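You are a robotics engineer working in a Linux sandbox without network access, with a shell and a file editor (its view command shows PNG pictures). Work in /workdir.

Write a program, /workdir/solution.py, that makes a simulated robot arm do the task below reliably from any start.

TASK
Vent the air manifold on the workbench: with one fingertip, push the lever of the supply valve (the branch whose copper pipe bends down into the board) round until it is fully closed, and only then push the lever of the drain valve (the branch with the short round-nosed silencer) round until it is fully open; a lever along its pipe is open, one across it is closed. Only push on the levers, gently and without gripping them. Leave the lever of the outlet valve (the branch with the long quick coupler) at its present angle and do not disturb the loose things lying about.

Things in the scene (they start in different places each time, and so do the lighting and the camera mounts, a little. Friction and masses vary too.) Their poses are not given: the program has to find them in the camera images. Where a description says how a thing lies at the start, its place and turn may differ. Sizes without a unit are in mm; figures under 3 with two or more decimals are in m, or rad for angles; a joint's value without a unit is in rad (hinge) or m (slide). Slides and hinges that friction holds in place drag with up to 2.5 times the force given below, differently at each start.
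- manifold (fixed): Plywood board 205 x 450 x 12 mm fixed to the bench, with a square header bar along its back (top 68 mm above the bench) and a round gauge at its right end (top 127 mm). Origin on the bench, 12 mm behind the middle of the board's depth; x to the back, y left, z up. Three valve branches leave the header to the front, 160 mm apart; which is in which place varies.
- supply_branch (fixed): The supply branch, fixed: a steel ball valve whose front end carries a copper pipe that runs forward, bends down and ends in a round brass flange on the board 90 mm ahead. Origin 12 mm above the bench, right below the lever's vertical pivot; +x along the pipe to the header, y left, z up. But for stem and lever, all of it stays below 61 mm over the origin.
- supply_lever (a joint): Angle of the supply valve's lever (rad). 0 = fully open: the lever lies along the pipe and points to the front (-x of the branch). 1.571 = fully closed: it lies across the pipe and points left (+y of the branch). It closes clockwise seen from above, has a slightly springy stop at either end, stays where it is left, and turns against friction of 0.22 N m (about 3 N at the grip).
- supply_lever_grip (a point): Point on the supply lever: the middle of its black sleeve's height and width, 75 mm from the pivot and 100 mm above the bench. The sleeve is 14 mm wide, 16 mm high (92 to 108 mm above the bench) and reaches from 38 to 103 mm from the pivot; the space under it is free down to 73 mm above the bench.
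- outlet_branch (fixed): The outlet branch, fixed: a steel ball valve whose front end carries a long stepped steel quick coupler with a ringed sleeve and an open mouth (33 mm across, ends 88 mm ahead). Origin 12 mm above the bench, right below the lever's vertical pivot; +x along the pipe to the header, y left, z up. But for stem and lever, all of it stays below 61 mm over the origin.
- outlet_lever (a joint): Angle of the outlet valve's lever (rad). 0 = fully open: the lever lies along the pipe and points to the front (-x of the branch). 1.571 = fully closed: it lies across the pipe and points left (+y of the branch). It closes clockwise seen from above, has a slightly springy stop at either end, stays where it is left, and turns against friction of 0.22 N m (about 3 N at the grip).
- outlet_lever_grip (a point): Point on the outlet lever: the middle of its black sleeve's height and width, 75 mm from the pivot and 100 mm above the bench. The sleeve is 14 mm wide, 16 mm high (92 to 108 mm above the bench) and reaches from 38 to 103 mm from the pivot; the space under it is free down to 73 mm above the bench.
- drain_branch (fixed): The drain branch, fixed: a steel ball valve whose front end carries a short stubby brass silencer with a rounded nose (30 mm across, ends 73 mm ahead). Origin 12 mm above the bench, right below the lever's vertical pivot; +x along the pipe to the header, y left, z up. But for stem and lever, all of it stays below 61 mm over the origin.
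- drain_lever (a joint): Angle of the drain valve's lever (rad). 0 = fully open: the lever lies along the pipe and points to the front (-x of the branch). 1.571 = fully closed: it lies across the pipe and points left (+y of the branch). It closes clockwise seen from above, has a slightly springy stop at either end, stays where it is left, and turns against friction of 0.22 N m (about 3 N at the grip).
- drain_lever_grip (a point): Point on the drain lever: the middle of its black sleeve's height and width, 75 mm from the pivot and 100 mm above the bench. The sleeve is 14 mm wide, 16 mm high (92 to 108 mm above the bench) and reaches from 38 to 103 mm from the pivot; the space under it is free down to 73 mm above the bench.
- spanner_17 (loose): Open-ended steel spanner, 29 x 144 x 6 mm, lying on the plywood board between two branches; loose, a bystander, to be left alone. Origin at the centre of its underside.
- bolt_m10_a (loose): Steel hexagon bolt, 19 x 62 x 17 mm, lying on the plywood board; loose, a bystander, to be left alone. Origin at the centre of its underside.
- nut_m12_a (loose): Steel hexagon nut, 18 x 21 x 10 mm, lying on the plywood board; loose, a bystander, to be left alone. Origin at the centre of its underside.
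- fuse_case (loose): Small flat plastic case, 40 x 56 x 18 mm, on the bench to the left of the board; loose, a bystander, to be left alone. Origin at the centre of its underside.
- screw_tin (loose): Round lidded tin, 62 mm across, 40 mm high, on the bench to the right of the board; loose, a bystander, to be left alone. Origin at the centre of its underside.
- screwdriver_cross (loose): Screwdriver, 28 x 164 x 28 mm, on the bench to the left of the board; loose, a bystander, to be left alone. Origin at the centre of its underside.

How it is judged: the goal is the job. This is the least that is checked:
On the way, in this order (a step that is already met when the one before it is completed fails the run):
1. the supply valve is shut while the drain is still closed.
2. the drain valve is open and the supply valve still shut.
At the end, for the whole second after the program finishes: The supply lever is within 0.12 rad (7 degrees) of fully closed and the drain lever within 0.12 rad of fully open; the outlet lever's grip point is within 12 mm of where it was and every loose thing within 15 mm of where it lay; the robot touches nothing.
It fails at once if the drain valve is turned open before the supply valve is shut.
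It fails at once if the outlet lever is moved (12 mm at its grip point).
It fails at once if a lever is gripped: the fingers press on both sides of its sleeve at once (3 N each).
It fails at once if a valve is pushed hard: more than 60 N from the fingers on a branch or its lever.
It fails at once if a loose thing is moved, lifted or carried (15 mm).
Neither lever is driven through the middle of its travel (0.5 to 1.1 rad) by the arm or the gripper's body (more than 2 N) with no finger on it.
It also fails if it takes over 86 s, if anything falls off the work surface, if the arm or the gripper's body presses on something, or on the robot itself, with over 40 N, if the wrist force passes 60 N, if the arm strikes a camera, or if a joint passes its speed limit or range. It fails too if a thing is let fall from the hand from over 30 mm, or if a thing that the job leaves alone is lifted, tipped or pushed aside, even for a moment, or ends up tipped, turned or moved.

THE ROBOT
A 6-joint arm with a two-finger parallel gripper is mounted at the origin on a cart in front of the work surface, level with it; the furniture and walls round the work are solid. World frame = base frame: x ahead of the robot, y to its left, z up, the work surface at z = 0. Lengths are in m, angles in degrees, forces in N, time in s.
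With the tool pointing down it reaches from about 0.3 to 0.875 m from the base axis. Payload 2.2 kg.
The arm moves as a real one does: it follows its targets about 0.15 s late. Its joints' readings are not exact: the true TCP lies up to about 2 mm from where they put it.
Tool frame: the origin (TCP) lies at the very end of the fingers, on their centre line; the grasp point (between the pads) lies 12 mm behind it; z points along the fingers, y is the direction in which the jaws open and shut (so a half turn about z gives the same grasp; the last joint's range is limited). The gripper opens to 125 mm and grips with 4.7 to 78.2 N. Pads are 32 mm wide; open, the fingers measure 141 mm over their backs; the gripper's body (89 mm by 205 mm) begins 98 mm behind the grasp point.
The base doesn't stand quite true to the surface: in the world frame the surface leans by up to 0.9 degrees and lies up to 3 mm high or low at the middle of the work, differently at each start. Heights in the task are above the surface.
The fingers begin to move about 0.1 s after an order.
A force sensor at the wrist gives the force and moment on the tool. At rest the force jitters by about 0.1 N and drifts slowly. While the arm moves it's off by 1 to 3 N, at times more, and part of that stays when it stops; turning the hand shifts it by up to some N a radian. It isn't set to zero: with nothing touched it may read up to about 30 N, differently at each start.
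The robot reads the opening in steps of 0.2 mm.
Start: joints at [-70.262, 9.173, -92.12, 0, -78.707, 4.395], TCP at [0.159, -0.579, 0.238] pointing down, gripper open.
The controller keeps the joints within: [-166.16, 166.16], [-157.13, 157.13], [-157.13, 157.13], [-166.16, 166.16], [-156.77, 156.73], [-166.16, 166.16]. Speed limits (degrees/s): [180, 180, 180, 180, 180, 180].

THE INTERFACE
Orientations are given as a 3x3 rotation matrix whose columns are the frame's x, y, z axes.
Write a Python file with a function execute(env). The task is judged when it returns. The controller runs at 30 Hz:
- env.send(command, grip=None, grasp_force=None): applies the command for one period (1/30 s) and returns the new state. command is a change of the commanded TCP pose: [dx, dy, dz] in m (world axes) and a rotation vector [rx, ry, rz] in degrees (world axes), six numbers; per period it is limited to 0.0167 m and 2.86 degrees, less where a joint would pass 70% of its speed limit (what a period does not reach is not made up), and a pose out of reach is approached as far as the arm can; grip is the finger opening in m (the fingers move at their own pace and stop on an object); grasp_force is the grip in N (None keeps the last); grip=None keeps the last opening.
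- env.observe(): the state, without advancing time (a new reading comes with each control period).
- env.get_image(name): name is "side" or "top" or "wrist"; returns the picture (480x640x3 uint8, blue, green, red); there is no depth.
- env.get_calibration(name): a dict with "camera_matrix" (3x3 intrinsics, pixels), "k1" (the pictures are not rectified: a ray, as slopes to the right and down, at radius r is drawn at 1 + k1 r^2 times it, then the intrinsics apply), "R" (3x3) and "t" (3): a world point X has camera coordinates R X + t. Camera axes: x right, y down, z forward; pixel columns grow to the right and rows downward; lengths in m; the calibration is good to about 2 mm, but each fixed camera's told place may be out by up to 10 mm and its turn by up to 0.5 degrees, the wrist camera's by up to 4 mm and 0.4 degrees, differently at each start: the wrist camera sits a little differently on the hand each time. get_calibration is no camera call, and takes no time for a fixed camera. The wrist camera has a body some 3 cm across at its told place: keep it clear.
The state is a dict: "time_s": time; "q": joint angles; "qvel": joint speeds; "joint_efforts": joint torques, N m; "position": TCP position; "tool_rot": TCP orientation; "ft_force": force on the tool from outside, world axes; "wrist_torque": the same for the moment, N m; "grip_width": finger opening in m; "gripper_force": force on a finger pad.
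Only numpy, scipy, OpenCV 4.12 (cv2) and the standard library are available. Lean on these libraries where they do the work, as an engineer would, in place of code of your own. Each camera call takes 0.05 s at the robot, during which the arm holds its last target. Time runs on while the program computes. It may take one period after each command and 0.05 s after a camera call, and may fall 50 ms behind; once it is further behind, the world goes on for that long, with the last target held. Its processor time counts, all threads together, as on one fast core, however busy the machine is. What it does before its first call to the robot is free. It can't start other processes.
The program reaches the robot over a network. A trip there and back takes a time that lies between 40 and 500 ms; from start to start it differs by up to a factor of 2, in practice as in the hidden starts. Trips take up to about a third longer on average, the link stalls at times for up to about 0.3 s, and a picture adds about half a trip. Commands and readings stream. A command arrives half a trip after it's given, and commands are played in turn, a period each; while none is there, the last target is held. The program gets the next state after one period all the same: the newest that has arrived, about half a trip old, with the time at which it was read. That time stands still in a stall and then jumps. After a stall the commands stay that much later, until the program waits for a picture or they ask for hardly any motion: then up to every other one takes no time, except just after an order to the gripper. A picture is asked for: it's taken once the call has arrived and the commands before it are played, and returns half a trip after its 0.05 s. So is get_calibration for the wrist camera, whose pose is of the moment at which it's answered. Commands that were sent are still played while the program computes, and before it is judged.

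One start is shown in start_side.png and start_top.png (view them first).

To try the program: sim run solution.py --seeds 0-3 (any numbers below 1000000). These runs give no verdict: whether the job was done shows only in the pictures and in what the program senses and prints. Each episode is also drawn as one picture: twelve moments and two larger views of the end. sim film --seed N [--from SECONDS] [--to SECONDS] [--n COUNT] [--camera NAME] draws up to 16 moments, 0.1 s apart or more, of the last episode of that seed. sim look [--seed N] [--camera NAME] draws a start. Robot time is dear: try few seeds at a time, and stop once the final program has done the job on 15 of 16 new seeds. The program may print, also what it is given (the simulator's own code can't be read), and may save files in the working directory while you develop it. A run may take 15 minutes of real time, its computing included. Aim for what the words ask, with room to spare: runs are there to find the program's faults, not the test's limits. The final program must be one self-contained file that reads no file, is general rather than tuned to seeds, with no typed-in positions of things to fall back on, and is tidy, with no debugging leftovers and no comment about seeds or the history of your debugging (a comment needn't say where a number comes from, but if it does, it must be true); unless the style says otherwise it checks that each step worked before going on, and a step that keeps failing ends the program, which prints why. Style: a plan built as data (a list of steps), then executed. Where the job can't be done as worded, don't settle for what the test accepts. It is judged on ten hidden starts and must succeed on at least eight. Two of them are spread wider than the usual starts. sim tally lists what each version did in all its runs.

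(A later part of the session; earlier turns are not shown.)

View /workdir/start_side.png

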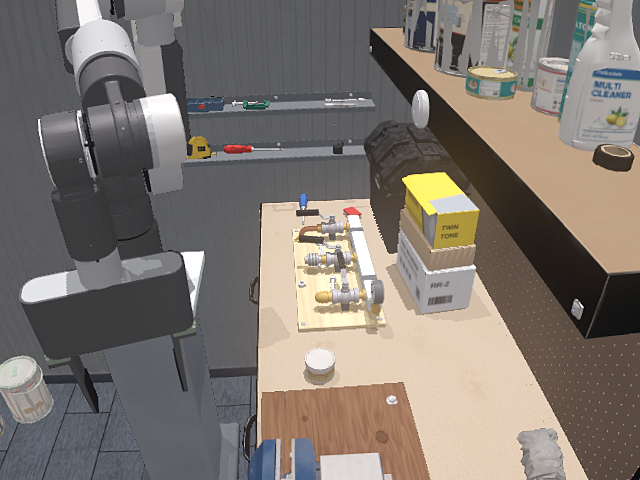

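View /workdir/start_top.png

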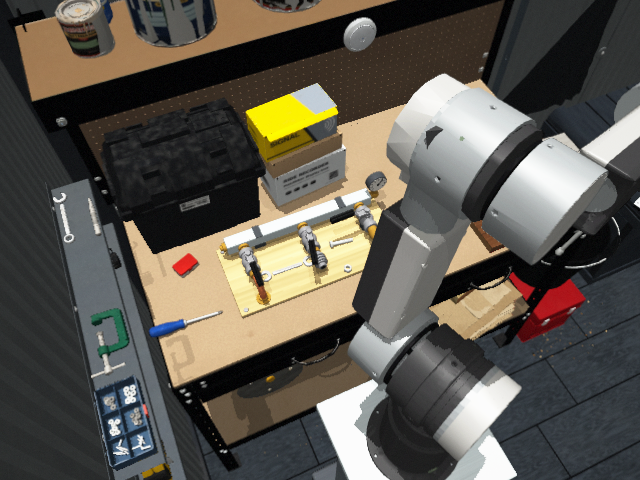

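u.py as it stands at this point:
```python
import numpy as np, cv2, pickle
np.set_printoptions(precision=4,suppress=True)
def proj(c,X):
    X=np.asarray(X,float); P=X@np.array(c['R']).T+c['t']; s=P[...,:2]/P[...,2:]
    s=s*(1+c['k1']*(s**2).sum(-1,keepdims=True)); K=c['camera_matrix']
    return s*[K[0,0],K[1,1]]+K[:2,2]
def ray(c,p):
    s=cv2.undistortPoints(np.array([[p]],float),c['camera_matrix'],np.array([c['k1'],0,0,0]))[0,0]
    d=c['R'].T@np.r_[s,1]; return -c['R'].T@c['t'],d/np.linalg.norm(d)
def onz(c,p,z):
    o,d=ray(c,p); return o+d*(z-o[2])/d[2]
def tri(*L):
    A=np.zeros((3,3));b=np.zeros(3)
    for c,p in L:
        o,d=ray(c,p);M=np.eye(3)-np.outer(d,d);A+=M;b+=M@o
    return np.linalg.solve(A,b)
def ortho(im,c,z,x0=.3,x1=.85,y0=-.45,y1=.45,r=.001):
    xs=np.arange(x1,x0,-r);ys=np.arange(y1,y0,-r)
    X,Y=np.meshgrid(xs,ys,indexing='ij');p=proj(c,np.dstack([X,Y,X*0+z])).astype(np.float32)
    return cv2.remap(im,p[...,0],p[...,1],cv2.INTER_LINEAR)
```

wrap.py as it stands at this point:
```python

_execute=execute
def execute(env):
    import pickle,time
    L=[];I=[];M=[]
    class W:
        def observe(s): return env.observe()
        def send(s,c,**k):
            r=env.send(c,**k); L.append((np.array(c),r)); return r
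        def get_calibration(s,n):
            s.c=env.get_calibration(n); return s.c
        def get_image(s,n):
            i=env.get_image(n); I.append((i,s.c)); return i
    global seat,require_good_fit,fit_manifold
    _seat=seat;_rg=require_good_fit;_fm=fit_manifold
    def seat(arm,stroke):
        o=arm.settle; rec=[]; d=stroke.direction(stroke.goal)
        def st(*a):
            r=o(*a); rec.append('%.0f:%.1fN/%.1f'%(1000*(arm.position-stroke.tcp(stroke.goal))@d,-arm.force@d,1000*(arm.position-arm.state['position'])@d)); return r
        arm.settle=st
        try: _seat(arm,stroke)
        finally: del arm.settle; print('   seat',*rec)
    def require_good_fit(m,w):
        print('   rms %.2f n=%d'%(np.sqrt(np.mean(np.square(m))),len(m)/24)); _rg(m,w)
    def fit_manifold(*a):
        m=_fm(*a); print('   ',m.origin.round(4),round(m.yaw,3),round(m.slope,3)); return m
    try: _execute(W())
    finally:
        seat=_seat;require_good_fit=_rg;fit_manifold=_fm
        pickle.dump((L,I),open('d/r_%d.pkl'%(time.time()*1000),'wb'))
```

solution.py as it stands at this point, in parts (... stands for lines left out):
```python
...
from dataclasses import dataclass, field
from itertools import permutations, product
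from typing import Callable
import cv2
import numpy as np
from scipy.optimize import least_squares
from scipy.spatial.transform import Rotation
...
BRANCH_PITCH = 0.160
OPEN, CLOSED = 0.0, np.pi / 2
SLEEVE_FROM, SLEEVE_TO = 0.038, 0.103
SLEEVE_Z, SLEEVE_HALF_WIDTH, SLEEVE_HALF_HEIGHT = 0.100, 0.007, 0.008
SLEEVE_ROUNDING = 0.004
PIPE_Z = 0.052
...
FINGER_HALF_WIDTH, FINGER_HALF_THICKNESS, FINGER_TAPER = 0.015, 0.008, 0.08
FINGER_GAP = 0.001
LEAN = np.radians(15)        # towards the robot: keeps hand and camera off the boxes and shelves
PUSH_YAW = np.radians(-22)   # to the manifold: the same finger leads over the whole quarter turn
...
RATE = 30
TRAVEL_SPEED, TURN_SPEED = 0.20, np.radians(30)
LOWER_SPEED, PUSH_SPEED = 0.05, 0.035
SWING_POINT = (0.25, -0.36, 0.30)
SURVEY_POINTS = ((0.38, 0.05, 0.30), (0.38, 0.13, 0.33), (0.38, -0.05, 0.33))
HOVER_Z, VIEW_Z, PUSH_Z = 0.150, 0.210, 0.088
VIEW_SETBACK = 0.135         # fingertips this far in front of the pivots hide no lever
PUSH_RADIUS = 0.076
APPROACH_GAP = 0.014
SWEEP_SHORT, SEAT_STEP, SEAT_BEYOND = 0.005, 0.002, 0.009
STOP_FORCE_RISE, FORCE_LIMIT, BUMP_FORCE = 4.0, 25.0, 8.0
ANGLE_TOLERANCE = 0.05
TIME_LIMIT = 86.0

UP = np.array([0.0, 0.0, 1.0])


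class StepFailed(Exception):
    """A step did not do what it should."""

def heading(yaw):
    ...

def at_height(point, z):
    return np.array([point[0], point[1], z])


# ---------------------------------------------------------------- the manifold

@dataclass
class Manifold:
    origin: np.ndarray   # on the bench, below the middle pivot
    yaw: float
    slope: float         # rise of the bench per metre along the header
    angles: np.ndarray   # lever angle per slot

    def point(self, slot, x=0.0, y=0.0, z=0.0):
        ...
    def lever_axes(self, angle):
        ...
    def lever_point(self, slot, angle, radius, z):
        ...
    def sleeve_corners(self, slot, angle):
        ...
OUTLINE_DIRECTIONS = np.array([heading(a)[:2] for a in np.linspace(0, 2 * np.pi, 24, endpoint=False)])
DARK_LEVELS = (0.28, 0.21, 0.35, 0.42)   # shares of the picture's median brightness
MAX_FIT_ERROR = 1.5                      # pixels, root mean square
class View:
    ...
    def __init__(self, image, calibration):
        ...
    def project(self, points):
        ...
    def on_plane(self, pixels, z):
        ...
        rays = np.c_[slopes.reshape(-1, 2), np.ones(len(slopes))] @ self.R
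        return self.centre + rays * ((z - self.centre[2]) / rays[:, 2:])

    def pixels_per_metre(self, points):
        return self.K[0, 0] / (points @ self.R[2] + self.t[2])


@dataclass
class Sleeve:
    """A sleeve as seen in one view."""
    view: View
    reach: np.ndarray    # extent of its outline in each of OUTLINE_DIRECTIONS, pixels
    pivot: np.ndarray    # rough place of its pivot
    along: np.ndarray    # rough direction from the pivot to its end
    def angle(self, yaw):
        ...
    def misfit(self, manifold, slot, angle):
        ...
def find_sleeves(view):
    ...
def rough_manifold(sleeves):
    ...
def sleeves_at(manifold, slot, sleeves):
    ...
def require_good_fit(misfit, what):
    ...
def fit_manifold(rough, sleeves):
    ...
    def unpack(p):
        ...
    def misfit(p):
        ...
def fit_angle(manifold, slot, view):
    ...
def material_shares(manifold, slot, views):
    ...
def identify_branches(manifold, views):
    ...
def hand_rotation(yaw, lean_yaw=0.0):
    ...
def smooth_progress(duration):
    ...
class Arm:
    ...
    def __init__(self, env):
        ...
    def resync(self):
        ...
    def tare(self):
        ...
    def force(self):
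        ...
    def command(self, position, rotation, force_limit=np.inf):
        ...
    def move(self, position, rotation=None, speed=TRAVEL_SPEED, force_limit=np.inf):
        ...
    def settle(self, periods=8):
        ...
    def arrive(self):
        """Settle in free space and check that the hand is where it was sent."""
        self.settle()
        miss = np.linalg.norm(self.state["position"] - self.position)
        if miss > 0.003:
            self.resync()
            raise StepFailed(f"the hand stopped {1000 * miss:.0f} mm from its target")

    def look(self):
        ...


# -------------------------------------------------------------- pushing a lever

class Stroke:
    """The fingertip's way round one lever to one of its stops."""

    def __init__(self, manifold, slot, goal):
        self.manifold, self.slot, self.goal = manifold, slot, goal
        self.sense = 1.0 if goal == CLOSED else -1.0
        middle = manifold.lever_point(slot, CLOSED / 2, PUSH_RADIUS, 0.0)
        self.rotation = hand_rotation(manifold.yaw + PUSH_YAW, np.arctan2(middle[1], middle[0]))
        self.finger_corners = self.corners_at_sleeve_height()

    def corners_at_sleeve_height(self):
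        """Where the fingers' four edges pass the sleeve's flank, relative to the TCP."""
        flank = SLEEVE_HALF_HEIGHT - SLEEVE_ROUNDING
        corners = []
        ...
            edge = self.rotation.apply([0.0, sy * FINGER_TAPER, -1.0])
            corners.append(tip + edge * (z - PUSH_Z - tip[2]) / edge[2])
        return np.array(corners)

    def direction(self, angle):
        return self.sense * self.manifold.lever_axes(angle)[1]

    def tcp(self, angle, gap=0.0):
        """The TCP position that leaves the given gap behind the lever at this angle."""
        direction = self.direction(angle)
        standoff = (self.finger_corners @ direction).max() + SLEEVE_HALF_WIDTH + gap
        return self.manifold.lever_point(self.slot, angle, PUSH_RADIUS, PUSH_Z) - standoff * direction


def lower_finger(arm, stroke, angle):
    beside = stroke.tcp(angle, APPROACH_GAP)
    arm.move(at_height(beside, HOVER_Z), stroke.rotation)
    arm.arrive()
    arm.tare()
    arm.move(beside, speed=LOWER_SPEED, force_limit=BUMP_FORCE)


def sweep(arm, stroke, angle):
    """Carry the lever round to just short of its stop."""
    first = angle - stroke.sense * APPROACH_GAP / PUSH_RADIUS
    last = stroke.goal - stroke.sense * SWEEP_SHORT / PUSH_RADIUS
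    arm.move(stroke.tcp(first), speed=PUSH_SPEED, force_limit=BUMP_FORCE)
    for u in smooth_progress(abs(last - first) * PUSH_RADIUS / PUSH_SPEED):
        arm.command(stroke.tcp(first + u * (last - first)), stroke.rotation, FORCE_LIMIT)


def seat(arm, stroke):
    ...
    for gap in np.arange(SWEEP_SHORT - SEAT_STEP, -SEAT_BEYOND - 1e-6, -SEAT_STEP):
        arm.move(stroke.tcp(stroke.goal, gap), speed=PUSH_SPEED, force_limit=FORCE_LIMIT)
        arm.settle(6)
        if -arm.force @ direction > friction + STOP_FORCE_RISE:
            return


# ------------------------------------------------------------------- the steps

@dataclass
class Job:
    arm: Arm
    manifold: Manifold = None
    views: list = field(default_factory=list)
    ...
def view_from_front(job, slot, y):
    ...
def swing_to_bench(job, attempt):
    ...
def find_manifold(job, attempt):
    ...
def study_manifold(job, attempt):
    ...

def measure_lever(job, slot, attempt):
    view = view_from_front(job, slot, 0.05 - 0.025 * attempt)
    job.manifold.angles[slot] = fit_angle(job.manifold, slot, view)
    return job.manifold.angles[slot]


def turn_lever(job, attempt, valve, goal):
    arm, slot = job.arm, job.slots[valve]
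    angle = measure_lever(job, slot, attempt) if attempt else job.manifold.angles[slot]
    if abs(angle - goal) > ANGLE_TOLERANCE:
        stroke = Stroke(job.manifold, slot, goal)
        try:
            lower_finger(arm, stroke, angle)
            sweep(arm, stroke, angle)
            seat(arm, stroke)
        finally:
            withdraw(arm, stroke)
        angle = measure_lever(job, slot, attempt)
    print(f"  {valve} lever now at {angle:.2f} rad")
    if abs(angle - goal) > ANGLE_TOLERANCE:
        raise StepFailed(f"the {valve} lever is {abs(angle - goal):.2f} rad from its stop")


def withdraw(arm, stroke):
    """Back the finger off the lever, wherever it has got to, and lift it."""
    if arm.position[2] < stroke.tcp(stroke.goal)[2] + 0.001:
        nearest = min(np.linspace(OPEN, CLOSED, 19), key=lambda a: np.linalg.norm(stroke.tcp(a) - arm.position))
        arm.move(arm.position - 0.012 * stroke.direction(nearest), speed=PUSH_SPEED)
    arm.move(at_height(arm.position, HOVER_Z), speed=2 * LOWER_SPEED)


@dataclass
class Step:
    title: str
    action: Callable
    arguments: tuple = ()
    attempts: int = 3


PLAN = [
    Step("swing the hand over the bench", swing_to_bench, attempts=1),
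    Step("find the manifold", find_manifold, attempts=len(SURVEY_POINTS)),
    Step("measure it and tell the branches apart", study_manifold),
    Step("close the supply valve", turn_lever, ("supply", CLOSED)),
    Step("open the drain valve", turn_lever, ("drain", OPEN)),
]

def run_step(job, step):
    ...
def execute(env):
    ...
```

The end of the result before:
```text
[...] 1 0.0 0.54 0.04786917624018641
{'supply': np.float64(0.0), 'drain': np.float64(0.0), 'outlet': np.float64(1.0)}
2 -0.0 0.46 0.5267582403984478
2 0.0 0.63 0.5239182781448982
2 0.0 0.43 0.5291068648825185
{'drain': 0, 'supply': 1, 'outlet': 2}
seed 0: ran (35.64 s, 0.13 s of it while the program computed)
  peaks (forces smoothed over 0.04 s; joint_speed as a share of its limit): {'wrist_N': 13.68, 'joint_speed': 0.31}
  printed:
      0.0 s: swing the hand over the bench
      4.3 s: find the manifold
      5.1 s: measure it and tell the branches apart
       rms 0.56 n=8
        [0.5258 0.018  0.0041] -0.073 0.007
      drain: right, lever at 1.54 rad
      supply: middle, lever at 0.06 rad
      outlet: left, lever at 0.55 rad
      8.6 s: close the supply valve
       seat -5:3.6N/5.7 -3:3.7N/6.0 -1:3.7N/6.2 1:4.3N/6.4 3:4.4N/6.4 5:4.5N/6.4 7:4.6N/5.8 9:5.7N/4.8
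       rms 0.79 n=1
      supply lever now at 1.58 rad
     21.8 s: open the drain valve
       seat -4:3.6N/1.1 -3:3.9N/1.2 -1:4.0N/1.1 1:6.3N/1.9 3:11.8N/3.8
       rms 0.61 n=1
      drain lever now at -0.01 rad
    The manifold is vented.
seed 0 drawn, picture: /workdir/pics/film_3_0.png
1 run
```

```bash
cd /workdir; cat > pl.py <<'E'
from u import *
import glob,sys
L,I=pickle.load(open(sorted(glob.glob('d/r_*'))[int(sys.argv[1])],'rb'))
c=np.cumsum([l[0][:3] for l in L],0);P=np.array([l[1]['position'] for l in L]);t=np.array([l[1]['time_s'] for l in L])
k=np.searchsorted(t,8.4);c+=P[k]-c[k]
for i in range(k,len(L),int(sys.argv[2])): s=L[i][1];print('%.2f'%t[i],(1000*c[i]).round(1),(1000*(P[i]-c[i])).round(1),(s['ft_force']-L[k][1]['ft_force']).round(1),s['q'].round(2),s['joint_efforts'].round(1)[:3])
E
python3 pl.py -1 7
```

View /workdir/pics/film_3_0.png

```text
8.59 [387.3 -40.3 209.8] [ 0. -0.  0.] [0. 0. 0.] [   2.63  -39.51 -136.22   -1.9   -68.38    7.24] [-4.5  8.5 35.5]
9.22 [399.7 -32.7 197.1] [-12.3  -8.3  13. ] [-0.1 -0.3  0.2] [   2.5   -39.45 -136.15   -1.88  -68.4     7.23] [-3.8  9.9 35.5]
9.45 [426.5 -16.4 169.7] [-32.2 -21.3  33.9] [-0.2  0.   1.7] [   2.61  -37.85 -135.93   -1.53  -67.06   10.08] [ 5.1 21.8 35.1]
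9.68 [444.9  -5.1 150.9] [-27.9 -18.7  28.5] [1.7 0.6 1.2] [   3.25  -32.17 -135.11   -0.24  -62.4    18.87] [ 4.  4. 35.]
9.92 [446.   -4.5 149.8] [-7.5 -5.8  5.2] [ 1.8  2.7 -0.8] [   3.82  -26.57 -134.13    1.12  -57.86   27.08] [  3.6 -15.9  33.9]
10.33 [446.   -4.5 148.7] [ 0.1 -1.   1.5] [1.8 1.9 0.5] [   4.08  -25.25 -133.81    1.52  -56.5    29.52] [ 3.9 -7.2 33.5]
10.57 [446.   -4.5 138.9] [ 0.7 -0.8 11.6] [1.5 1.6 0.9] [   4.11  -25.25 -133.81    1.52  -56.42   29.54] [ 4.  -0.6 29.8]
10.80 [446.   -4.5 122.1] [ 1.4 -0.6 22.3] [0.9 0.9 1.3] [   4.12  -24.81 -134.2     1.54  -55.51   29.54] [ 3.9 -0.3 25.7]
11.03 [446.   -4.5 104.9] [ 0.4 -0.7 23.5] [2.  1.3 1.4] [   4.12  -23.72 -135.23    1.58  -53.51   29.46] [ 3.7 -1.8 25.9]
11.27 [446.   -4.5  93.7] [ 0.1 -0.7 16.9] [1.3 1.9 1.3] [   4.12  -22.32 -136.29    1.63  -51.1    29.36] [ 3.6 -4.2 26. ]
11.50 [449.3  -6.3  91.8] [-3.3  1.1  5.3] [ 1.6  1.8 -0.6] [   4.12  -21.14 -137.03    1.68  -49.19   29.29] [ 3.5 -6.8 26. ]
11.73 [450.8  -6.5  91.8] [-3.9  1.4  0.3] [2.4 2.1 1.4] [   4.09  -20.52 -137.18    1.75  -48.42   29.07] [-7.5  2.1 34.2]
11.97 [449.8  -2.8  91.8] [ 0.7 -4.4 -0.2] [1.9 1.9 0.8] [   3.72  -19.75 -136.67    1.85  -48.19   28.72] [-1.5 -7.7 31.3]
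12.20 [448.5   3.8  91.9] [ 2.4 -9.1  0.5] [1.9 1.5 1.1] [   4.    -19.84 -136.67    1.79  -48.19   29.22] [  5.3 -14.7  25.2]
12.43 [447.6  13.3  91.9] [  2.4 -12.7   0.8] [1.3 2.1 1. ] [   5.02  -20.19 -136.93    1.41  -48.2    30.38] [  4.9 -13.4  25.3]
12.67 [448.1  25.2  92. ] [  0.4 -15.8   0.5] [1.1 1.5 0.7] [   6.49  -20.46 -137.21    0.89  -48.19   32.1 ] [  4.9 -12.5  25.2]
12.90 [450.8  38.6  92. ] [ -2.2 -19.1   0.8] [ 3.9 -2.7 -0.6] [   8.28  -20.51 -137.29    0.13  -48.14   34.28] [ 6.9 -3.8 25.6]
13.13 [453.9  48.9  92.1] [ -5.3 -16.1  -0.6] [ 2.4 -2.9  2.6] [  10.38  -20.1  -137.18   -0.51  -48.03   36.75] [ 5.8 -3.5 32.4]
13.37 [458.5  59.   92.2] [ -6.4 -15.2  -0.5] [ 3.5 -5.   0.7] [  12.1   -19.34 -136.69   -1.18  -47.78   38.92] [ 7.5 -4.9 32. ]
13.59 [464.7  68.6  92.3] [ -9.2 -15.3  -0.7] [ 2.5 -5.3  1.4] [  13.5   -18.46 -136.11   -1.69  -47.6    40.64] [ 7.5 -5.  32.3]
13.83 [472.3  77.1  92.3] [-12.  -13.7  -1.2] [ 0.1 -5.2  2.4] [  14.85  -17.19 -135.24   -2.13  -47.38   42.27] [ 6.9 -6.5 32.9]
14.06 [480.4  84.   92.3] [-14.6 -12.   -2. ] [-0.1 -3.6  2.1] [  15.87  -15.76 -134.25   -2.45  -47.14   43.5 ] [ 6.6 -8.5 33.6]
14.30 [488.4  89.   92.4] [-15.1  -9.3  -2.6] [-0.9 -3.4  1.7] [  16.66  -14.12 -133.03   -2.69  -46.85   44.46] [  6.2 -10.7  34.1]
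14.53 [495.3  92.3  92.4] [-14.5  -7.   -3. ] [-1.3 -3.   1.9] [  17.13  -12.59 -131.85   -2.83  -46.59   45.03] [  6.  -12.7  34.2]
14.77 [500.4  94.2  92.4] [-12.7  -4.9  -3.3] [-1.9 -2.7  1.9] [  17.36  -11.27 -130.79   -2.9   -46.39   45.32] [  5.9 -14.3  34.2]
15.00 [503.2  95.1  92.4] [-9.9 -3.3 -3.5] [-2.6 -2.6  1.2] [  17.45  -10.26 -129.97   -2.91  -46.24   45.43] [  5.8 -15.6  34.2]
15.23 [503.6  95.2  92.4] [-6.8 -2.2 -3.6] [-2.2 -2.4  1.2] [  17.46   -9.65 -129.45   -2.91  -46.15   45.45] [  5.8 -16.4  34.1]
15.64 [503.9  95.4  92.4] [-6.  -1.9 -3.6] [-2.4 -2.4  1.2] [  17.47   -9.45 -129.28   -2.91  -46.13   45.44] [  5.7 -15.5  34.5]
15.88 [505.8  96.7  92.4] [-7.7 -3.2 -3.6] [-2.4 -2.6  1.2] [  17.47   -9.43 -129.27   -2.91  -46.13   45.46] [  6.4 -12.2  35.5]
16.29 [507.8  96.6  92.4] [-7.9 -1.6 -3.9] [-2.5 -2.1  0.8] [  17.57   -9.06 -128.97   -2.94  -46.08   45.58] [  5.6 -16.1  34.8]
16.71 [507.8  96.6  92.4] [-6.2 -1.  -3.9] [-2.4 -1.7  0.7] [  17.58   -8.76 -128.71   -2.94  -46.05   45.52] [  0.3 -16.9  34.7]
16.94 [509.7  96.4  92.4] [-8.1 -0.9 -3.9] [-2.8 -2.1  0.6] [  17.58   -8.75 -128.7    -2.94  -46.05   45.51] [ -0.1 -15.4  35.2]
17.35 [511.5  96.3  92.4] [-7.9 -0.4 -3.9] [-2.6 -1.6  0.5] [  17.54   -8.44 -128.44   -2.93  -46.01   45.39] [ -2.8 -16.8  34.8]
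17.58 [511.7  96.3  92.4] [-7.7 -0.4 -3.9] [-3.  -1.   0.4] [  17.52   -8.35 -128.36   -2.92  -46.01   45.34] [ -3.3 -15.3  35.4]
17.99 [513.7  96.1  92.4] [-8.2 -0.1 -4. ] [-3.  -0.4  0.6] [  17.46   -8.13 -128.17   -2.88  -45.96   45.26] [ -3.4 -16.9  34.9]
18.41 [514.7  96.1  92.4] [-7.2  0.1 -4. ] [-3.   0.   0.6] [  17.37   -7.83 -127.89   -2.82  -45.91   45.14] [ -3.7 -17.4  34.6]
18.64 [515.7  96.   92.4] [-8.   0.2 -3.9] [-3.7  0.1  0.7] [  17.37   -7.79 -127.86   -2.81  -45.92   45.11] [ -4.4 -14.2  35.7]
19.06 [517.7  95.9  92.4] [-6.6  0.3 -3.5] [-3.1  2.8 -4.8] [  17.19   -7.52 -127.6    -2.7   -45.66   44.94] [ -4.8 -24.8  37.3]
19.48 [517.5  95.9  92.4] [-4.4  0.2 -3.2] [-4.1  4.4 -6.4] [  17.08   -7.28 -127.35   -2.64  -45.63   44.81] [ -6.  -21.5  38.4]
19.71 [507.8  96.6  92.4] [ 5.3 -0.5 -3.2] [-4.2  4.5 -6. ] [  17.08   -7.28 -127.35   -2.64  -45.63   44.8 ] [ -4.5 -28.2  36.1]
19.94 [505.8  96.7  99.1] [ 6.3 -0.9 -6.7] [-0.8  1.5 -1.5] [  17.2    -8.19 -127.9    -2.88  -45.48   45.17] [  4.3 -27.4  26.9]
20.18 [505.8  96.7 130.9] [  3.   -0.3 -34. ] [1.7 1.5 0.5] [  17.48   -9.38 -128.5    -3.06  -45.74   45.44] [  3.7 -30.1  30.1]
20.41 [505.8  96.7 149.8] [  0.6  -1.1 -29.7] [1.8 2.7 0.8] [  17.53  -11.45 -127.45   -2.98  -49.12   45.28] [  3.8 -21.8  32.6]
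20.64 [482.2  92.9 163.4] [ 25.3   3.3 -16.1] [2.2 1.4 1.5] [  17.54  -13.38 -125.91   -2.82  -52.39   45.06] [  4.1 -15.4  29.4]
20.88 [431.6  84.7 192.8] [ 61.9   9.3 -35.2] [3.5 1.  0.1] [  18.14  -15.98 -126.81   -3.3   -54.56   43.2 ] [  8.3 -41.7  22.9]
21.11 [396.7  79.1 213. ] [ 52.8   8.6 -28.7] [3.3 1.4 1.7] [  20.67  -24.82 -130.5    -5.2   -60.32   37.59] [  6.  -14.1  27. ]
21.34 [394.7  78.7 214.2] [12.8  2.9 -3.8] [-0.6 -0.3  1.2] [  23.81  -33.83 -133.63   -7.06  -66.59   32.4 ] [-0.7 19.7 29.5]
21.57 [394.7  78.7 214.2] [1.3 0.2 1. ] [-0.3  0.4 -0.1] [  24.72  -36.   -134.41   -7.62  -68.35   30.98] [ 3.2  1.5 28.3]
22.31 [406.4  68.5 209.6] [-11.6   9.5   4.6] [ 0.1 -0.   0.1] [  24.76  -36.   -134.49   -7.72  -68.5    30.87] [ 3.9 -0.3 28. ]
22.54 [445.   34.7 194.6] [-45.7  38.4  16.5] [-1.3  1.1 -0.3] [  23.67  -35.18 -134.33   -7.56  -67.82   30.39] [-15.   20.2  37.9]
22.77 [496.   -9.9 174.8] [-66.1  57.   25. ] [-0.8 -0.   0.2] [  17.7   -30.08 -132.4    -6.54  -64.06   28.59] [-9.1 14.3 37. ]
23.01 [540.  -48.3 157.7] [-62.7  53.4  23. ] [-1.1  2.4 -0.2] [   9.77  -21.27 -128.42   -5.17  -58.79   27.05] [-2.7 -3.3 35.7]
23.24 [560.1 -65.9 149.9] [-35.9  28.7  11. ] [0.9 0.9 0.5] [   3.43  -12.14 -123.38   -4.05  -54.53   26.78] [  0.4 -23.5  32.5]
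23.48 [560.4 -66.2 149.8] [-7.6  2.9 -1.4] [ 2.6  0.2 -0.3] [   0.15   -6.53 -119.83   -3.47  -52.43   27.21] [  2.  -38.4  30. ]
23.88 [560.4 -66.2 148. ] [-0.4 -0.1  1.7] [1.7 1.8 0.3] [  -0.3    -5.83 -119.1    -3.23  -52.05   27.38] [ -5.  -27.1  33.1]
24.12 [560.4 -66.2 137.3] [ 0.5 -0.6 12.7] [1.6 2.1 0.2] [  -0.35   -5.83 -119.08   -3.23  -51.92   27.39] [ -4.2 -17.4  29.5]
24.34 [560.4 -66.2 120.5] [ 1.8 -0.5 23.4] [1.6 1.4 1.7] [  -0.37   -5.36 -119.38   -3.23  -51.03   27.46] [ -4.4 -17.5  24.7]
24.58 [560.4 -66.2 103.7] [ 0.4 -0.5 22.9] [1.8 1.9 1.3] [  -0.37   -4.24 -120.3    -3.31  -49.17   27.6 ] [ -4.3 -19.5  25.1]
24.82 [560.4 -66.2  93. ] [ 0.1 -0.7 16.2] [ 1.2  1.7 -0.3] [  -0.37   -2.96 -121.15   -3.45  -47.09   27.76] [ -4.3 -21.8  25.1]
25.05 [559.6 -69.4  91.3] [0.8 2.5 5. ] [ 1.9  1.8 -0.1] [  -0.37   -1.93 -121.73   -3.56  -45.49   27.9 ] [ -4.3 -24.   25. ]
25.28 [558.5 -72.4  91.3] [2.  4.4 0.8] [1.9 2.1 0.6] [  -0.5    -1.61 -121.92   -3.58  -44.92   27.77] [ -7.9 -25.2  24.3]
25.52 [556.2 -70.9  91.3] [ 2.5 -2.6 -0.2] [1.8 1.6 0.1] [  -1.15   -1.63 -122.03   -3.39  -44.88   27.07] [ -2.8 -31.9  24.2]
25.75 [551.6 -68.2  91.3] [ 5.5 -5.1  0.2] [1.6 1.7 1. ] [  -1.15   -1.94 -122.29   -3.36  -44.88   27.11] [  5.  -31.3  23.8]
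25.98 [544.6 -64.9  91.3] [ 8.9 -5.3  0.3] [1.6 2.  0.7] [  -0.81   -2.55 -122.88   -3.4   -44.87   27.47] [  4.  -30.9  23.8]
26.22 [535.  -61.7  91.3] [14.8 -5.6  1.8] [ 6.1 -0.3 -1.2] [  -0.39   -3.52 -123.73   -3.68  -44.71   27.94] [  4.9 -29.7  21. ]
26.45 [523.  -59.6  91.3] [19.1 -4.5  2.4] [ 6.6 -1.7  0.9] [   0.03   -4.89 -124.99   -3.85  -44.7    28.44] [  5.2 -27.4  20.7]
26.68 [509.2 -59.6  91.2] [22.  -1.7  2.7] [ 6.2 -0.1  1.4] [   0.38   -6.63 -126.57   -3.94  -44.84   28.84] [  4.6 -25.5  20.5]
26.92 [494.5 -62.4  91.2] [23.7  2.1  3. ] [6.8 0.7 1. ] [   0.52   -8.71 -128.4    -3.94  -45.06   28.97] [  3.2 -22.9  20.4]
27.15 [480.2 -68.3  91.1] [23.3  7.5  2.3] [5.8 0.6 2.7] [   0.45  -10.79 -130.2    -3.88  -45.55   28.76] [-4.3 -9.7 23.4]
27.38 [467.4 -76.7  91. ] [31.  14.3  1.7] [7.2 1.4 3.1] [   0.22  -11.42 -130.78   -3.76  -45.7    28.52] [ -5.3 -25.6  16.9]
27.62 [457.1 -86.7  91. ] [25.8 19.3  0.2] [6.5 2.5 1.8] [  -0.56  -13.52 -132.58   -3.41  -46.19   27.58] [ -5.6 -17.4  21.4]
27.85 [450.2 -95.6  90.9] [19.5 20.1  0.3] [5.5 2.8 0.9] [  -1.82  -15.55 -134.13   -2.94  -46.62   26.04] [ -5.8 -15.   22. ]
28.08 [ 446.1 -101.6   90.9] [13.  16.3  0.4] [6.6 3.3 1. ] [  -3.42  -17.12 -135.26   -2.37  -46.98   24.1 ] [ -5.7 -13.5  22.4]
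28.32 [ 443.4 -106.3   90.8] [ 8.6 11.8  0.5] [ 6.8  4.9 -0.2] [  -4.98  -18.12 -135.95   -1.79  -47.18   22.16] [ -5.5 -13.2  22.4]
28.55 [ 442.  -109.3   90.8] [5.4 8.5 0.5] [6.5 4.8 0.4] [  -6.06  -18.67 -136.3    -1.38  -47.35   20.81] [ -6.  -12.7  22.1]
28.78 [ 441.6 -110.1   90.8] [2.6 4.5 0.3] [5.7 5.2 1.4] [  -6.92  -18.97 -136.5    -1.06  -47.48   19.77] [ -5.9 -12.6  22.2]
29.02 [ 441.6 -110.1   90.8] [0.5 1.3 0.1] [6.  5.6 1.6] [  -7.49  -19.12 -136.6    -0.86  -47.56   19.1 ] [ -5.8 -12.7  22.4]
29.49 [ 440.  -111.4   90.8] [1.5 1.3 0.1] [5.7 5.5 1.2] [  -7.72  -19.16 -136.63   -0.77  -47.58   18.81] [ -6.4 -13.1  22.4]
29.90 [ 439.9 -112.4   90.8] [-0.3  1.  -0.1] [5.8 5.6 0.6] [  -7.97  -19.37 -136.79   -0.67  -47.67   18.5 ] [ -6.2 -12.8  22.8]
30.13 [ 439.9 -113.4   90.8] [-0.3  1.8 -0.1] [5.7 5.8 0.7] [  -8.02  -19.37 -136.79   -0.64  -47.66   18.41] [-8.1 -9.5 24. ]
30.66 [ 439.7 -115.4   90.8] [-0.7  2.1 -0.2] [5.9 5.4 1.3] [  -8.3   -19.38 -136.78   -0.56  -47.67   18.1 ] [-6.3 -6.7 25.4]
31.07 [ 439.7 -115.7   90.8] [-1.1  1.2 -0.3] [5.1 8.1 4.4] [  -8.58  -19.35 -136.76   -0.36  -47.67   17.71] [-7.3 -3.4 28.1]
31.30 [ 439.6 -117.4   90.8] [-1.   2.9 -0.4] [5.  8.5 4.5] [  -8.6   -19.35 -136.76   -0.35  -47.67   17.66] [-9.1 -2.5 28.8]
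31.71 [ 439.8 -113.9   90.8] [-1.2 -0.8 -0.4] [ 4.  13.8  6.9] [  -8.83  -19.29 -136.68   -0.02  -47.71   17.28] [-9.8 -2.6 28. ]
31.94 [ 440.5 -105.5   90.8] [-1.8 -9.1 -0.3] [4.  9.8 5.7] [  -8.75  -19.29 -136.68   -0.12  -47.71   17.57] [  3.9 -13.2  23.4]
32.17 [ 440.5 -105.5  110.2] [ -3.2  -3.3 -20.8] [1.5 2.3 1. ] [  -7.49  -19.5  -137.     -0.96  -47.9    19.28] [  1.  -13.7  26. ]
32.41 [ 440.5 -105.5  142.9] [ -3.5  -0.7 -43.9] [ 1.1  2.3 -0.8] [  -7.07  -20.52 -136.61   -1.07  -49.35   19.66] [  4.  -21.4  37. ]
32.64 [ 437.9 -104.3  152.6] [  2.9  -2.3 -19.3] [1.8 1.4 1.2] [  -7.03  -23.13 -134.58   -1.07  -53.51   19.65] [ 3.9 -6.4 32.3]
32.88 [415.9 -94.9 176.9] [ 23.8 -11.5 -27.1] [ 2.8  0.8 -0.6] [  -7.01  -24.41 -133.59   -1.06  -55.82   19.13] [  4.9 -23.2  30. ]
33.11 [390.1 -83.9 205.4] [ 34.4 -15.8 -37. ] [ 2.8  2.2 -0.2] [  -6.7   -28.51 -134.17   -0.58  -59.35   13.3 ] [  4.9 -18.3  27.6]
33.34 [383.1 -80.9 213.1] [ 16.4  -7.6 -14.5] [ 1.1 -0.1  1.4] [  -6.09  -35.27 -134.92    0.06  -65.13    3.88] [ 3.5  7.2 27.9]
33.58 [383.1 -80.9 213.1] [ 3.  -1.6  1.4] [0.4 0.2 0.9] [  -5.73  -38.69 -135.08    0.37  -68.27   -1.1 ] [ 3.1 11.1 26.9]
```

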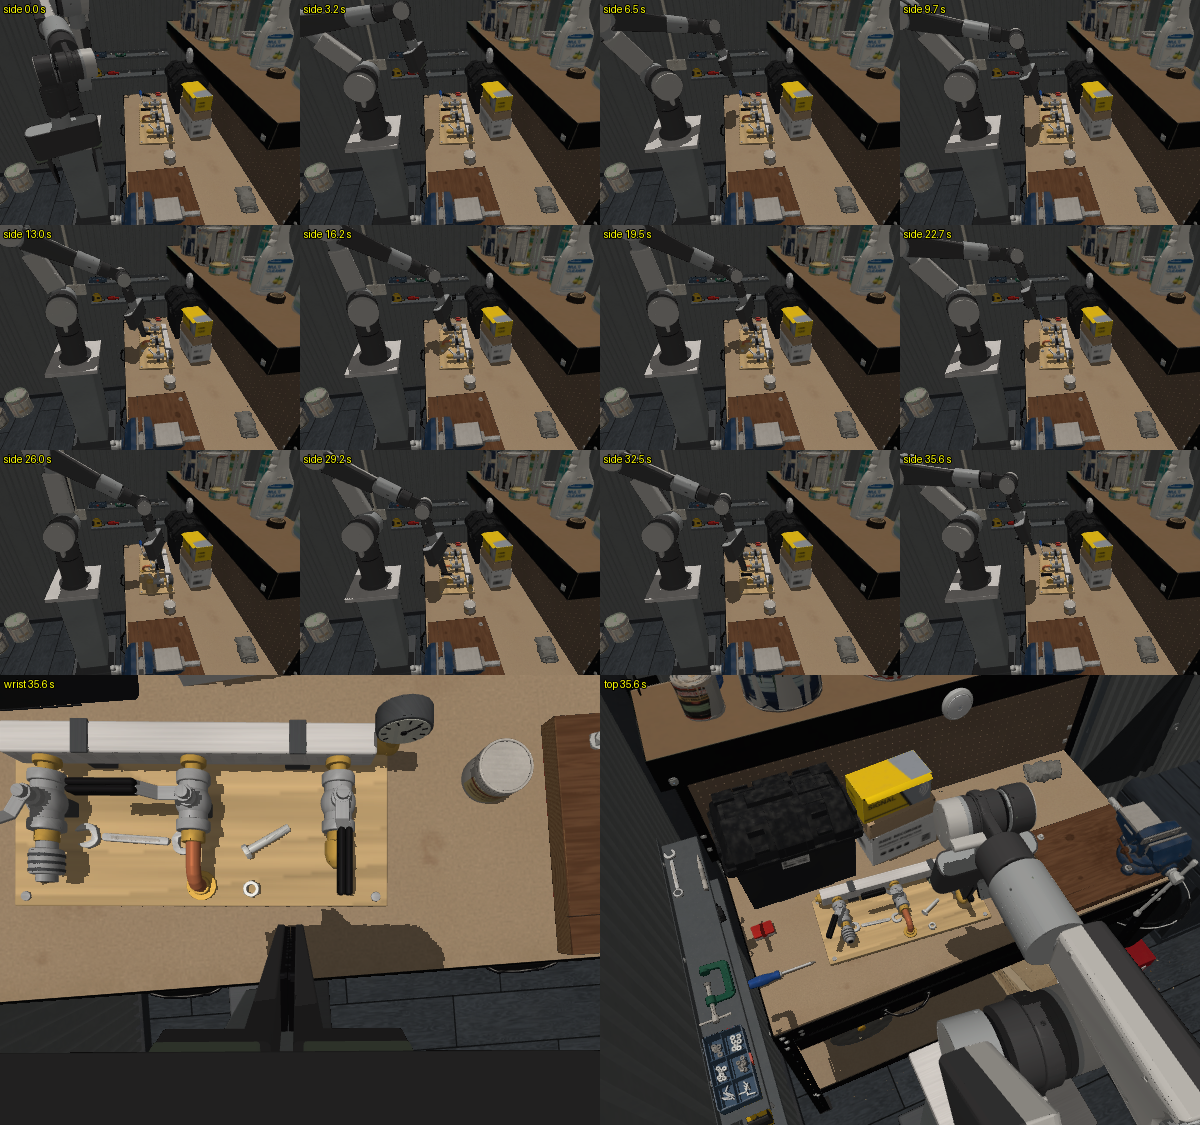

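```bash
cd /workdir; python3 - <<'E'
s=open('solution.py').read()
a=s.index('    def tcp(self, angle, gap=0.0):'); b=s.index('# ------------------------------------------------------------------- the steps')
s=s[:a]+'''    def tcp(self, angle):
        """The TCP position at which the finger touches the lever at this angle."""
        direction = self.direction(angle)
        standoff = (self.finger_corners @ direction).max() + SLEEVE_HALF_WIDTH
        return self.manifold.lever_point(self.slot, angle, PUSH_RADIUS, PUSH_Z) - standoff * direction

    def behind(self, angle, distance):
        """The angle that lies a given distance earlier on the fingertip's way."""
        return angle - self.sense * distance / PUSH_RADIUS


def lower_finger(arm, stroke):
    beside = stroke.tcp(stroke.first)
    arm.move(at_height(beside, HOVER_Z), stroke.rotation)
    arm.arrive()
    arm.tare()
    arm.move(beside, speed=LOWER_SPEED, force_limit=BUMP_FORCE)


def sweep(arm, stroke):
    """Carry the lever round to just short of its stop."""
    turn = stroke.last - stroke.first
    for u in smooth_progress(abs(turn) * PUSH_RADIUS / PUSH_SPEED):
        arm.command(stroke.tcp(stroke.first + u * turn), stroke.rotation, FORCE_LIMIT)


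def seat(arm, stroke):
    """Nudge the lever on until the force rises above the valve's friction.

    The arm yields under the push, so progress is taken from the readings.
    """
    direction = stroke.direction(stroke.goal)
    arm.settle()
    friction = np.linalg.norm(arm.force)
    for _ in range(SEAT_NUDGES):
        remaining = (stroke.tcp(stroke.goal) - arm.state["position"]) @ direction
        if remaining < -SEAT_BEYOND:
            return
        nudge = np.clip(remaining - SEAT_STEP, SEAT_STEP, 3 * SEAT_STEP)
        arm.move(arm.position + nudge * direction, speed=PUSH_SPEED, force_limit=FORCE_LIMIT)
        arm.settle(6)
        if np.linalg.norm(arm.force) > friction + STOP_FORCE_RISE:
            return


def withdraw(arm, stroke):
    """Back the finger off the lever, wherever it has got to, and lift it."""
    here = np.array(arm.state["position"])
    angle = min(np.linspace(OPEN, CLOSED, 19), key=lambda a: np.linalg.norm(stroke.tcp(a) - here))
    arm.move(here - BACK_OFF * stroke.direction(angle), speed=PUSH_SPEED)
    arm.move(at_height(arm.position, HOVER_Z), speed=2 * LOWER_SPEED)


'''+s[b:]
a=s.index('def withdraw(arm, stroke):',s.index('def turn_lever')); b=s.index('@dataclass\nclass Step:')
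s=s[:a]+'''def check_levers(job, attempt):
    job.arm.move(job.manifold.point(1, -VIEW_SETBACK, 0.04 - 0.03 * attempt, SURVEY_POINTS[0][2]))
    view = job.arm.look()
    wanted = {"supply": CLOSED, "drain": OPEN, "outlet": job.manifold.angles[job.slots["outlet"]]}
    for valve, goal in wanted.items():
        angle = fit_angle(job.manifold, job.slots[valve], view)
        print(f"  {valve} lever at {angle:.2f} rad")
        if abs(angle - goal) > CHECK_TOLERANCE:
            raise StepFailed(f"the {valve} lever should be at {goal:.2f} rad")


'''+s[b:]
s=s.replace('''    def __init__(self, manifold, slot, goal):
        self.manifold, self.slot, self.goal = manifold, slot, goal
        self.sense = 1.0 if goal == CLOSED else -1.0
''','''    def __init__(self, manifold, slot, goal):
        self.manifold, self.slot, self.goal = manifold, slot, goal
        self.sense = 1.0 if goal == CLOSED else -1.0
        self.first = self.behind(manifold.angles[slot], APPROACH_GAP)
        self.last = self.behind(goal, SWEEP_SHORT)
''')
s=s.replace("lower_finger(arm, stroke, angle)","lower_finger(arm, stroke)").replace("sweep(arm, stroke, angle)","sweep(arm, stroke)")
s=s.replace("APPROACH_GAP = 0.014\nSWEEP_SHORT, SEAT_STEP, SEAT_BEYOND = 0.005, 0.002, 0.009\n","APPROACH_GAP, BACK_OFF = 0.016, 0.010\nSWEEP_SHORT, SEAT_STEP, SEAT_BEYOND, SEAT_NUDGES = 0.005, 0.002, 0.008, 12\n")
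s=s.replace("ANGLE_TOLERANCE = 0.05\nTIME_LIMIT = 86.0\n","ANGLE_TOLERANCE, CHECK_TOLERANCE = 0.05, 0.07\n")
s=s.replace("if miss > 0.003:","if miss > 0.004:")
s=s.replace('''("drain", OPEN)),
''','''("drain", OPEN)),
    Step("check all three levers", check_levers, attempts=2),
''')
open('solution.py','w').write(s)
w=open('wrap.py').read()
w=w.replace("1000*(arm.position-stroke.tcp(stroke.goal))@d,-arm.force@d,1000*(arm.position-arm.state['position'])@d","1000*(arm.state['position']-stroke.tcp(stroke.goal))@d,np.linalg.norm(arm.force),1000*(arm.state['position']-arm.position)[2]")
open('wrap.py','w').write(w)
E
cat solution.py wrap.py > dev.py; sim run dev.py --seeds 1-4
```

```text
seed 1: ran (10.01 s)
  peaks (forces smoothed over 0.04 s; joint_speed as a share of its limit): {'wrist_N': 2.32, 'joint_speed': 0.33}
  printed:
      0.0 s: swing the hand over the bench
      4.3 s: find the manifold
      failed: no row of three levers among the 2 sleeves seen
      5.0 s: find the manifold
      failed: no row of three levers among the 2 sleeves seen
      6.4 s: find the manifold
      failed: no row of three levers among the 4 sleeves seen
    Stopped: could not find the manifold.
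seed 2: ran (36.73 s, 0.27 s of it while the program computed)
  peaks (forces smoothed over 0.04 s; joint_speed as a share of its limit): {'wrist_N': 11.59, 'joint_speed': 0.36}
  printed:
      0.0 s: swing the hand over the bench
      4.4 s: find the manifold
      5.2 s: measure it and tell the branches apart
       rms 0.93 n=8
        [ 0.4939 -0.0336 -0.    ] -0.125 0.015
      outlet: right, lever at 0.77 rad
      supply: middle, lever at 0.09 rad
      drain: left, lever at 1.53 rad
      8.7 s: close the supply valve
       seat -11:7.2N/-3.8 -6:6.5N/-3.9 -2:6.2N/-3.9 0:6.2N/-3.8 2:6.1N/-3.8 3:12.0N/-4.0
       rms 0.55 n=1
      supply lever now at 1.55 rad
     21.7 s: open the drain valve
       seat -5:4.9N/-0.0 -3:6.1N/0.1 -2:11.3N/0.2
       rms 1.34 n=1
      drain lever now at 0.01 rad
     32.9 s: check all three levers
       rms 0.40 n=1
      supply lever at 1.55 rad
       rms 0.73 n=1
      drain lever at -0.01 rad
       rms 0.41 n=1
      outlet lever at 0.77 rad
    The manifold is vented.
seed 3: ran (34.73 s, 0.15 s of it while the program computed)
  peaks (forces smoothed over 0.04 s; joint_speed as a share of its limit): {'wrist_N': 11.64, 'joint_speed': 0.44}
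  printed:
      0.0 s: swing the hand over the bench
      4.3 s: find the manifold
      5.0 s: measure it and tell the branches apart
       rms 0.81 n=7
        [ 0.4822 -0.067   0.0011] -0.055 0.021
      supply: right, lever at 0.11 rad
      outlet: middle, lever at 1.28 rad
      drain: left, lever at 1.53 rad
      8.1 s: close the supply valve
       seat -6:6.2N/-0.3 -1:6.2N/0.1 1:6.2N/0.2 2:11.1N/-0.1
       rms 0.62 n=1
      supply lever now at 1.57 rad
     18.7 s: open the drain valve
       seat -6:5.7N/0.6 -2:5.5N/0.5 0:8.0N/0.3 1:11.6N/0.4
       rms 1.49 n=1
      drain lever now at 0.01 rad
     30.4 s: check all three levers
       rms 0.78 n=1
      supply lever at 1.55 rad
       rms 1.59 n=1
      failed: the model of the lever is 1.6 pixels off the pictures
     32.2 s: check all three levers
       rms 0.71 n=1
      supply lever at 1.55 rad
       rms 0.67 n=1
      drain lever at -0.03 rad
       rms 0.95 n=1
      outlet lever at 1.26 rad
    The manifold is vented.
seed 4: ran (34.86 s, 0.14 s of it while the program computed)
  peaks (forces smoothed over 0.04 s; joint_speed as a share of its limit): {'wrist_N': 18.27, 'joint_speed': 0.37}
  printed:
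      0.0 s: swing the hand over the bench
      4.3 s: find the manifold
      5.0 s: measure it and tell the branches apart
       rms 0.59 n=9
        [ 0.4989 -0.0145  0.0021] -0.201 -0.006
      outlet: right, lever at 0.71 rad
      drain: middle, lever at 1.49 rad
      supply: left, lever at 0.12 rad
      8.3 s: close the supply valve
       seat -11:8.6N/-5.0 -6:7.6N/-5.1 -2:7.1N/-5.1 -0:7.2N/-5.1 1:10.3N/-5.2 1:18.1N/-5.4
       rms 0.49 n=1
      supply lever now at 1.57 rad
     20.9 s: open the drain valve
       seat -6:5.4N/0.3 -2:5.2N/0.2 -0:9.2N/0.2 -0:13.2N/0.3
       rms 0.56 n=1
      drain lever now at 0.00 rad
     31.9 s: check all three levers
       rms 0.54 n=1
      supply lever at 1.55 rad
       rms 0.71 n=1
      drain lever at -0.01 rad
       rms 0.67 n=1
      outlet lever at 0.72 rad
    The manifold is vented.
seed 1 drawn, picture: /workdir/pics/film_7_1.png
seed 2 drawn, picture: /workdir/pics/film_7_2.png
seed 3 drawn, picture: /workdir/pics/film_7_3.png
seed 4 drawn, picture: /workdir/pics/film_7_4.png
4 run
```

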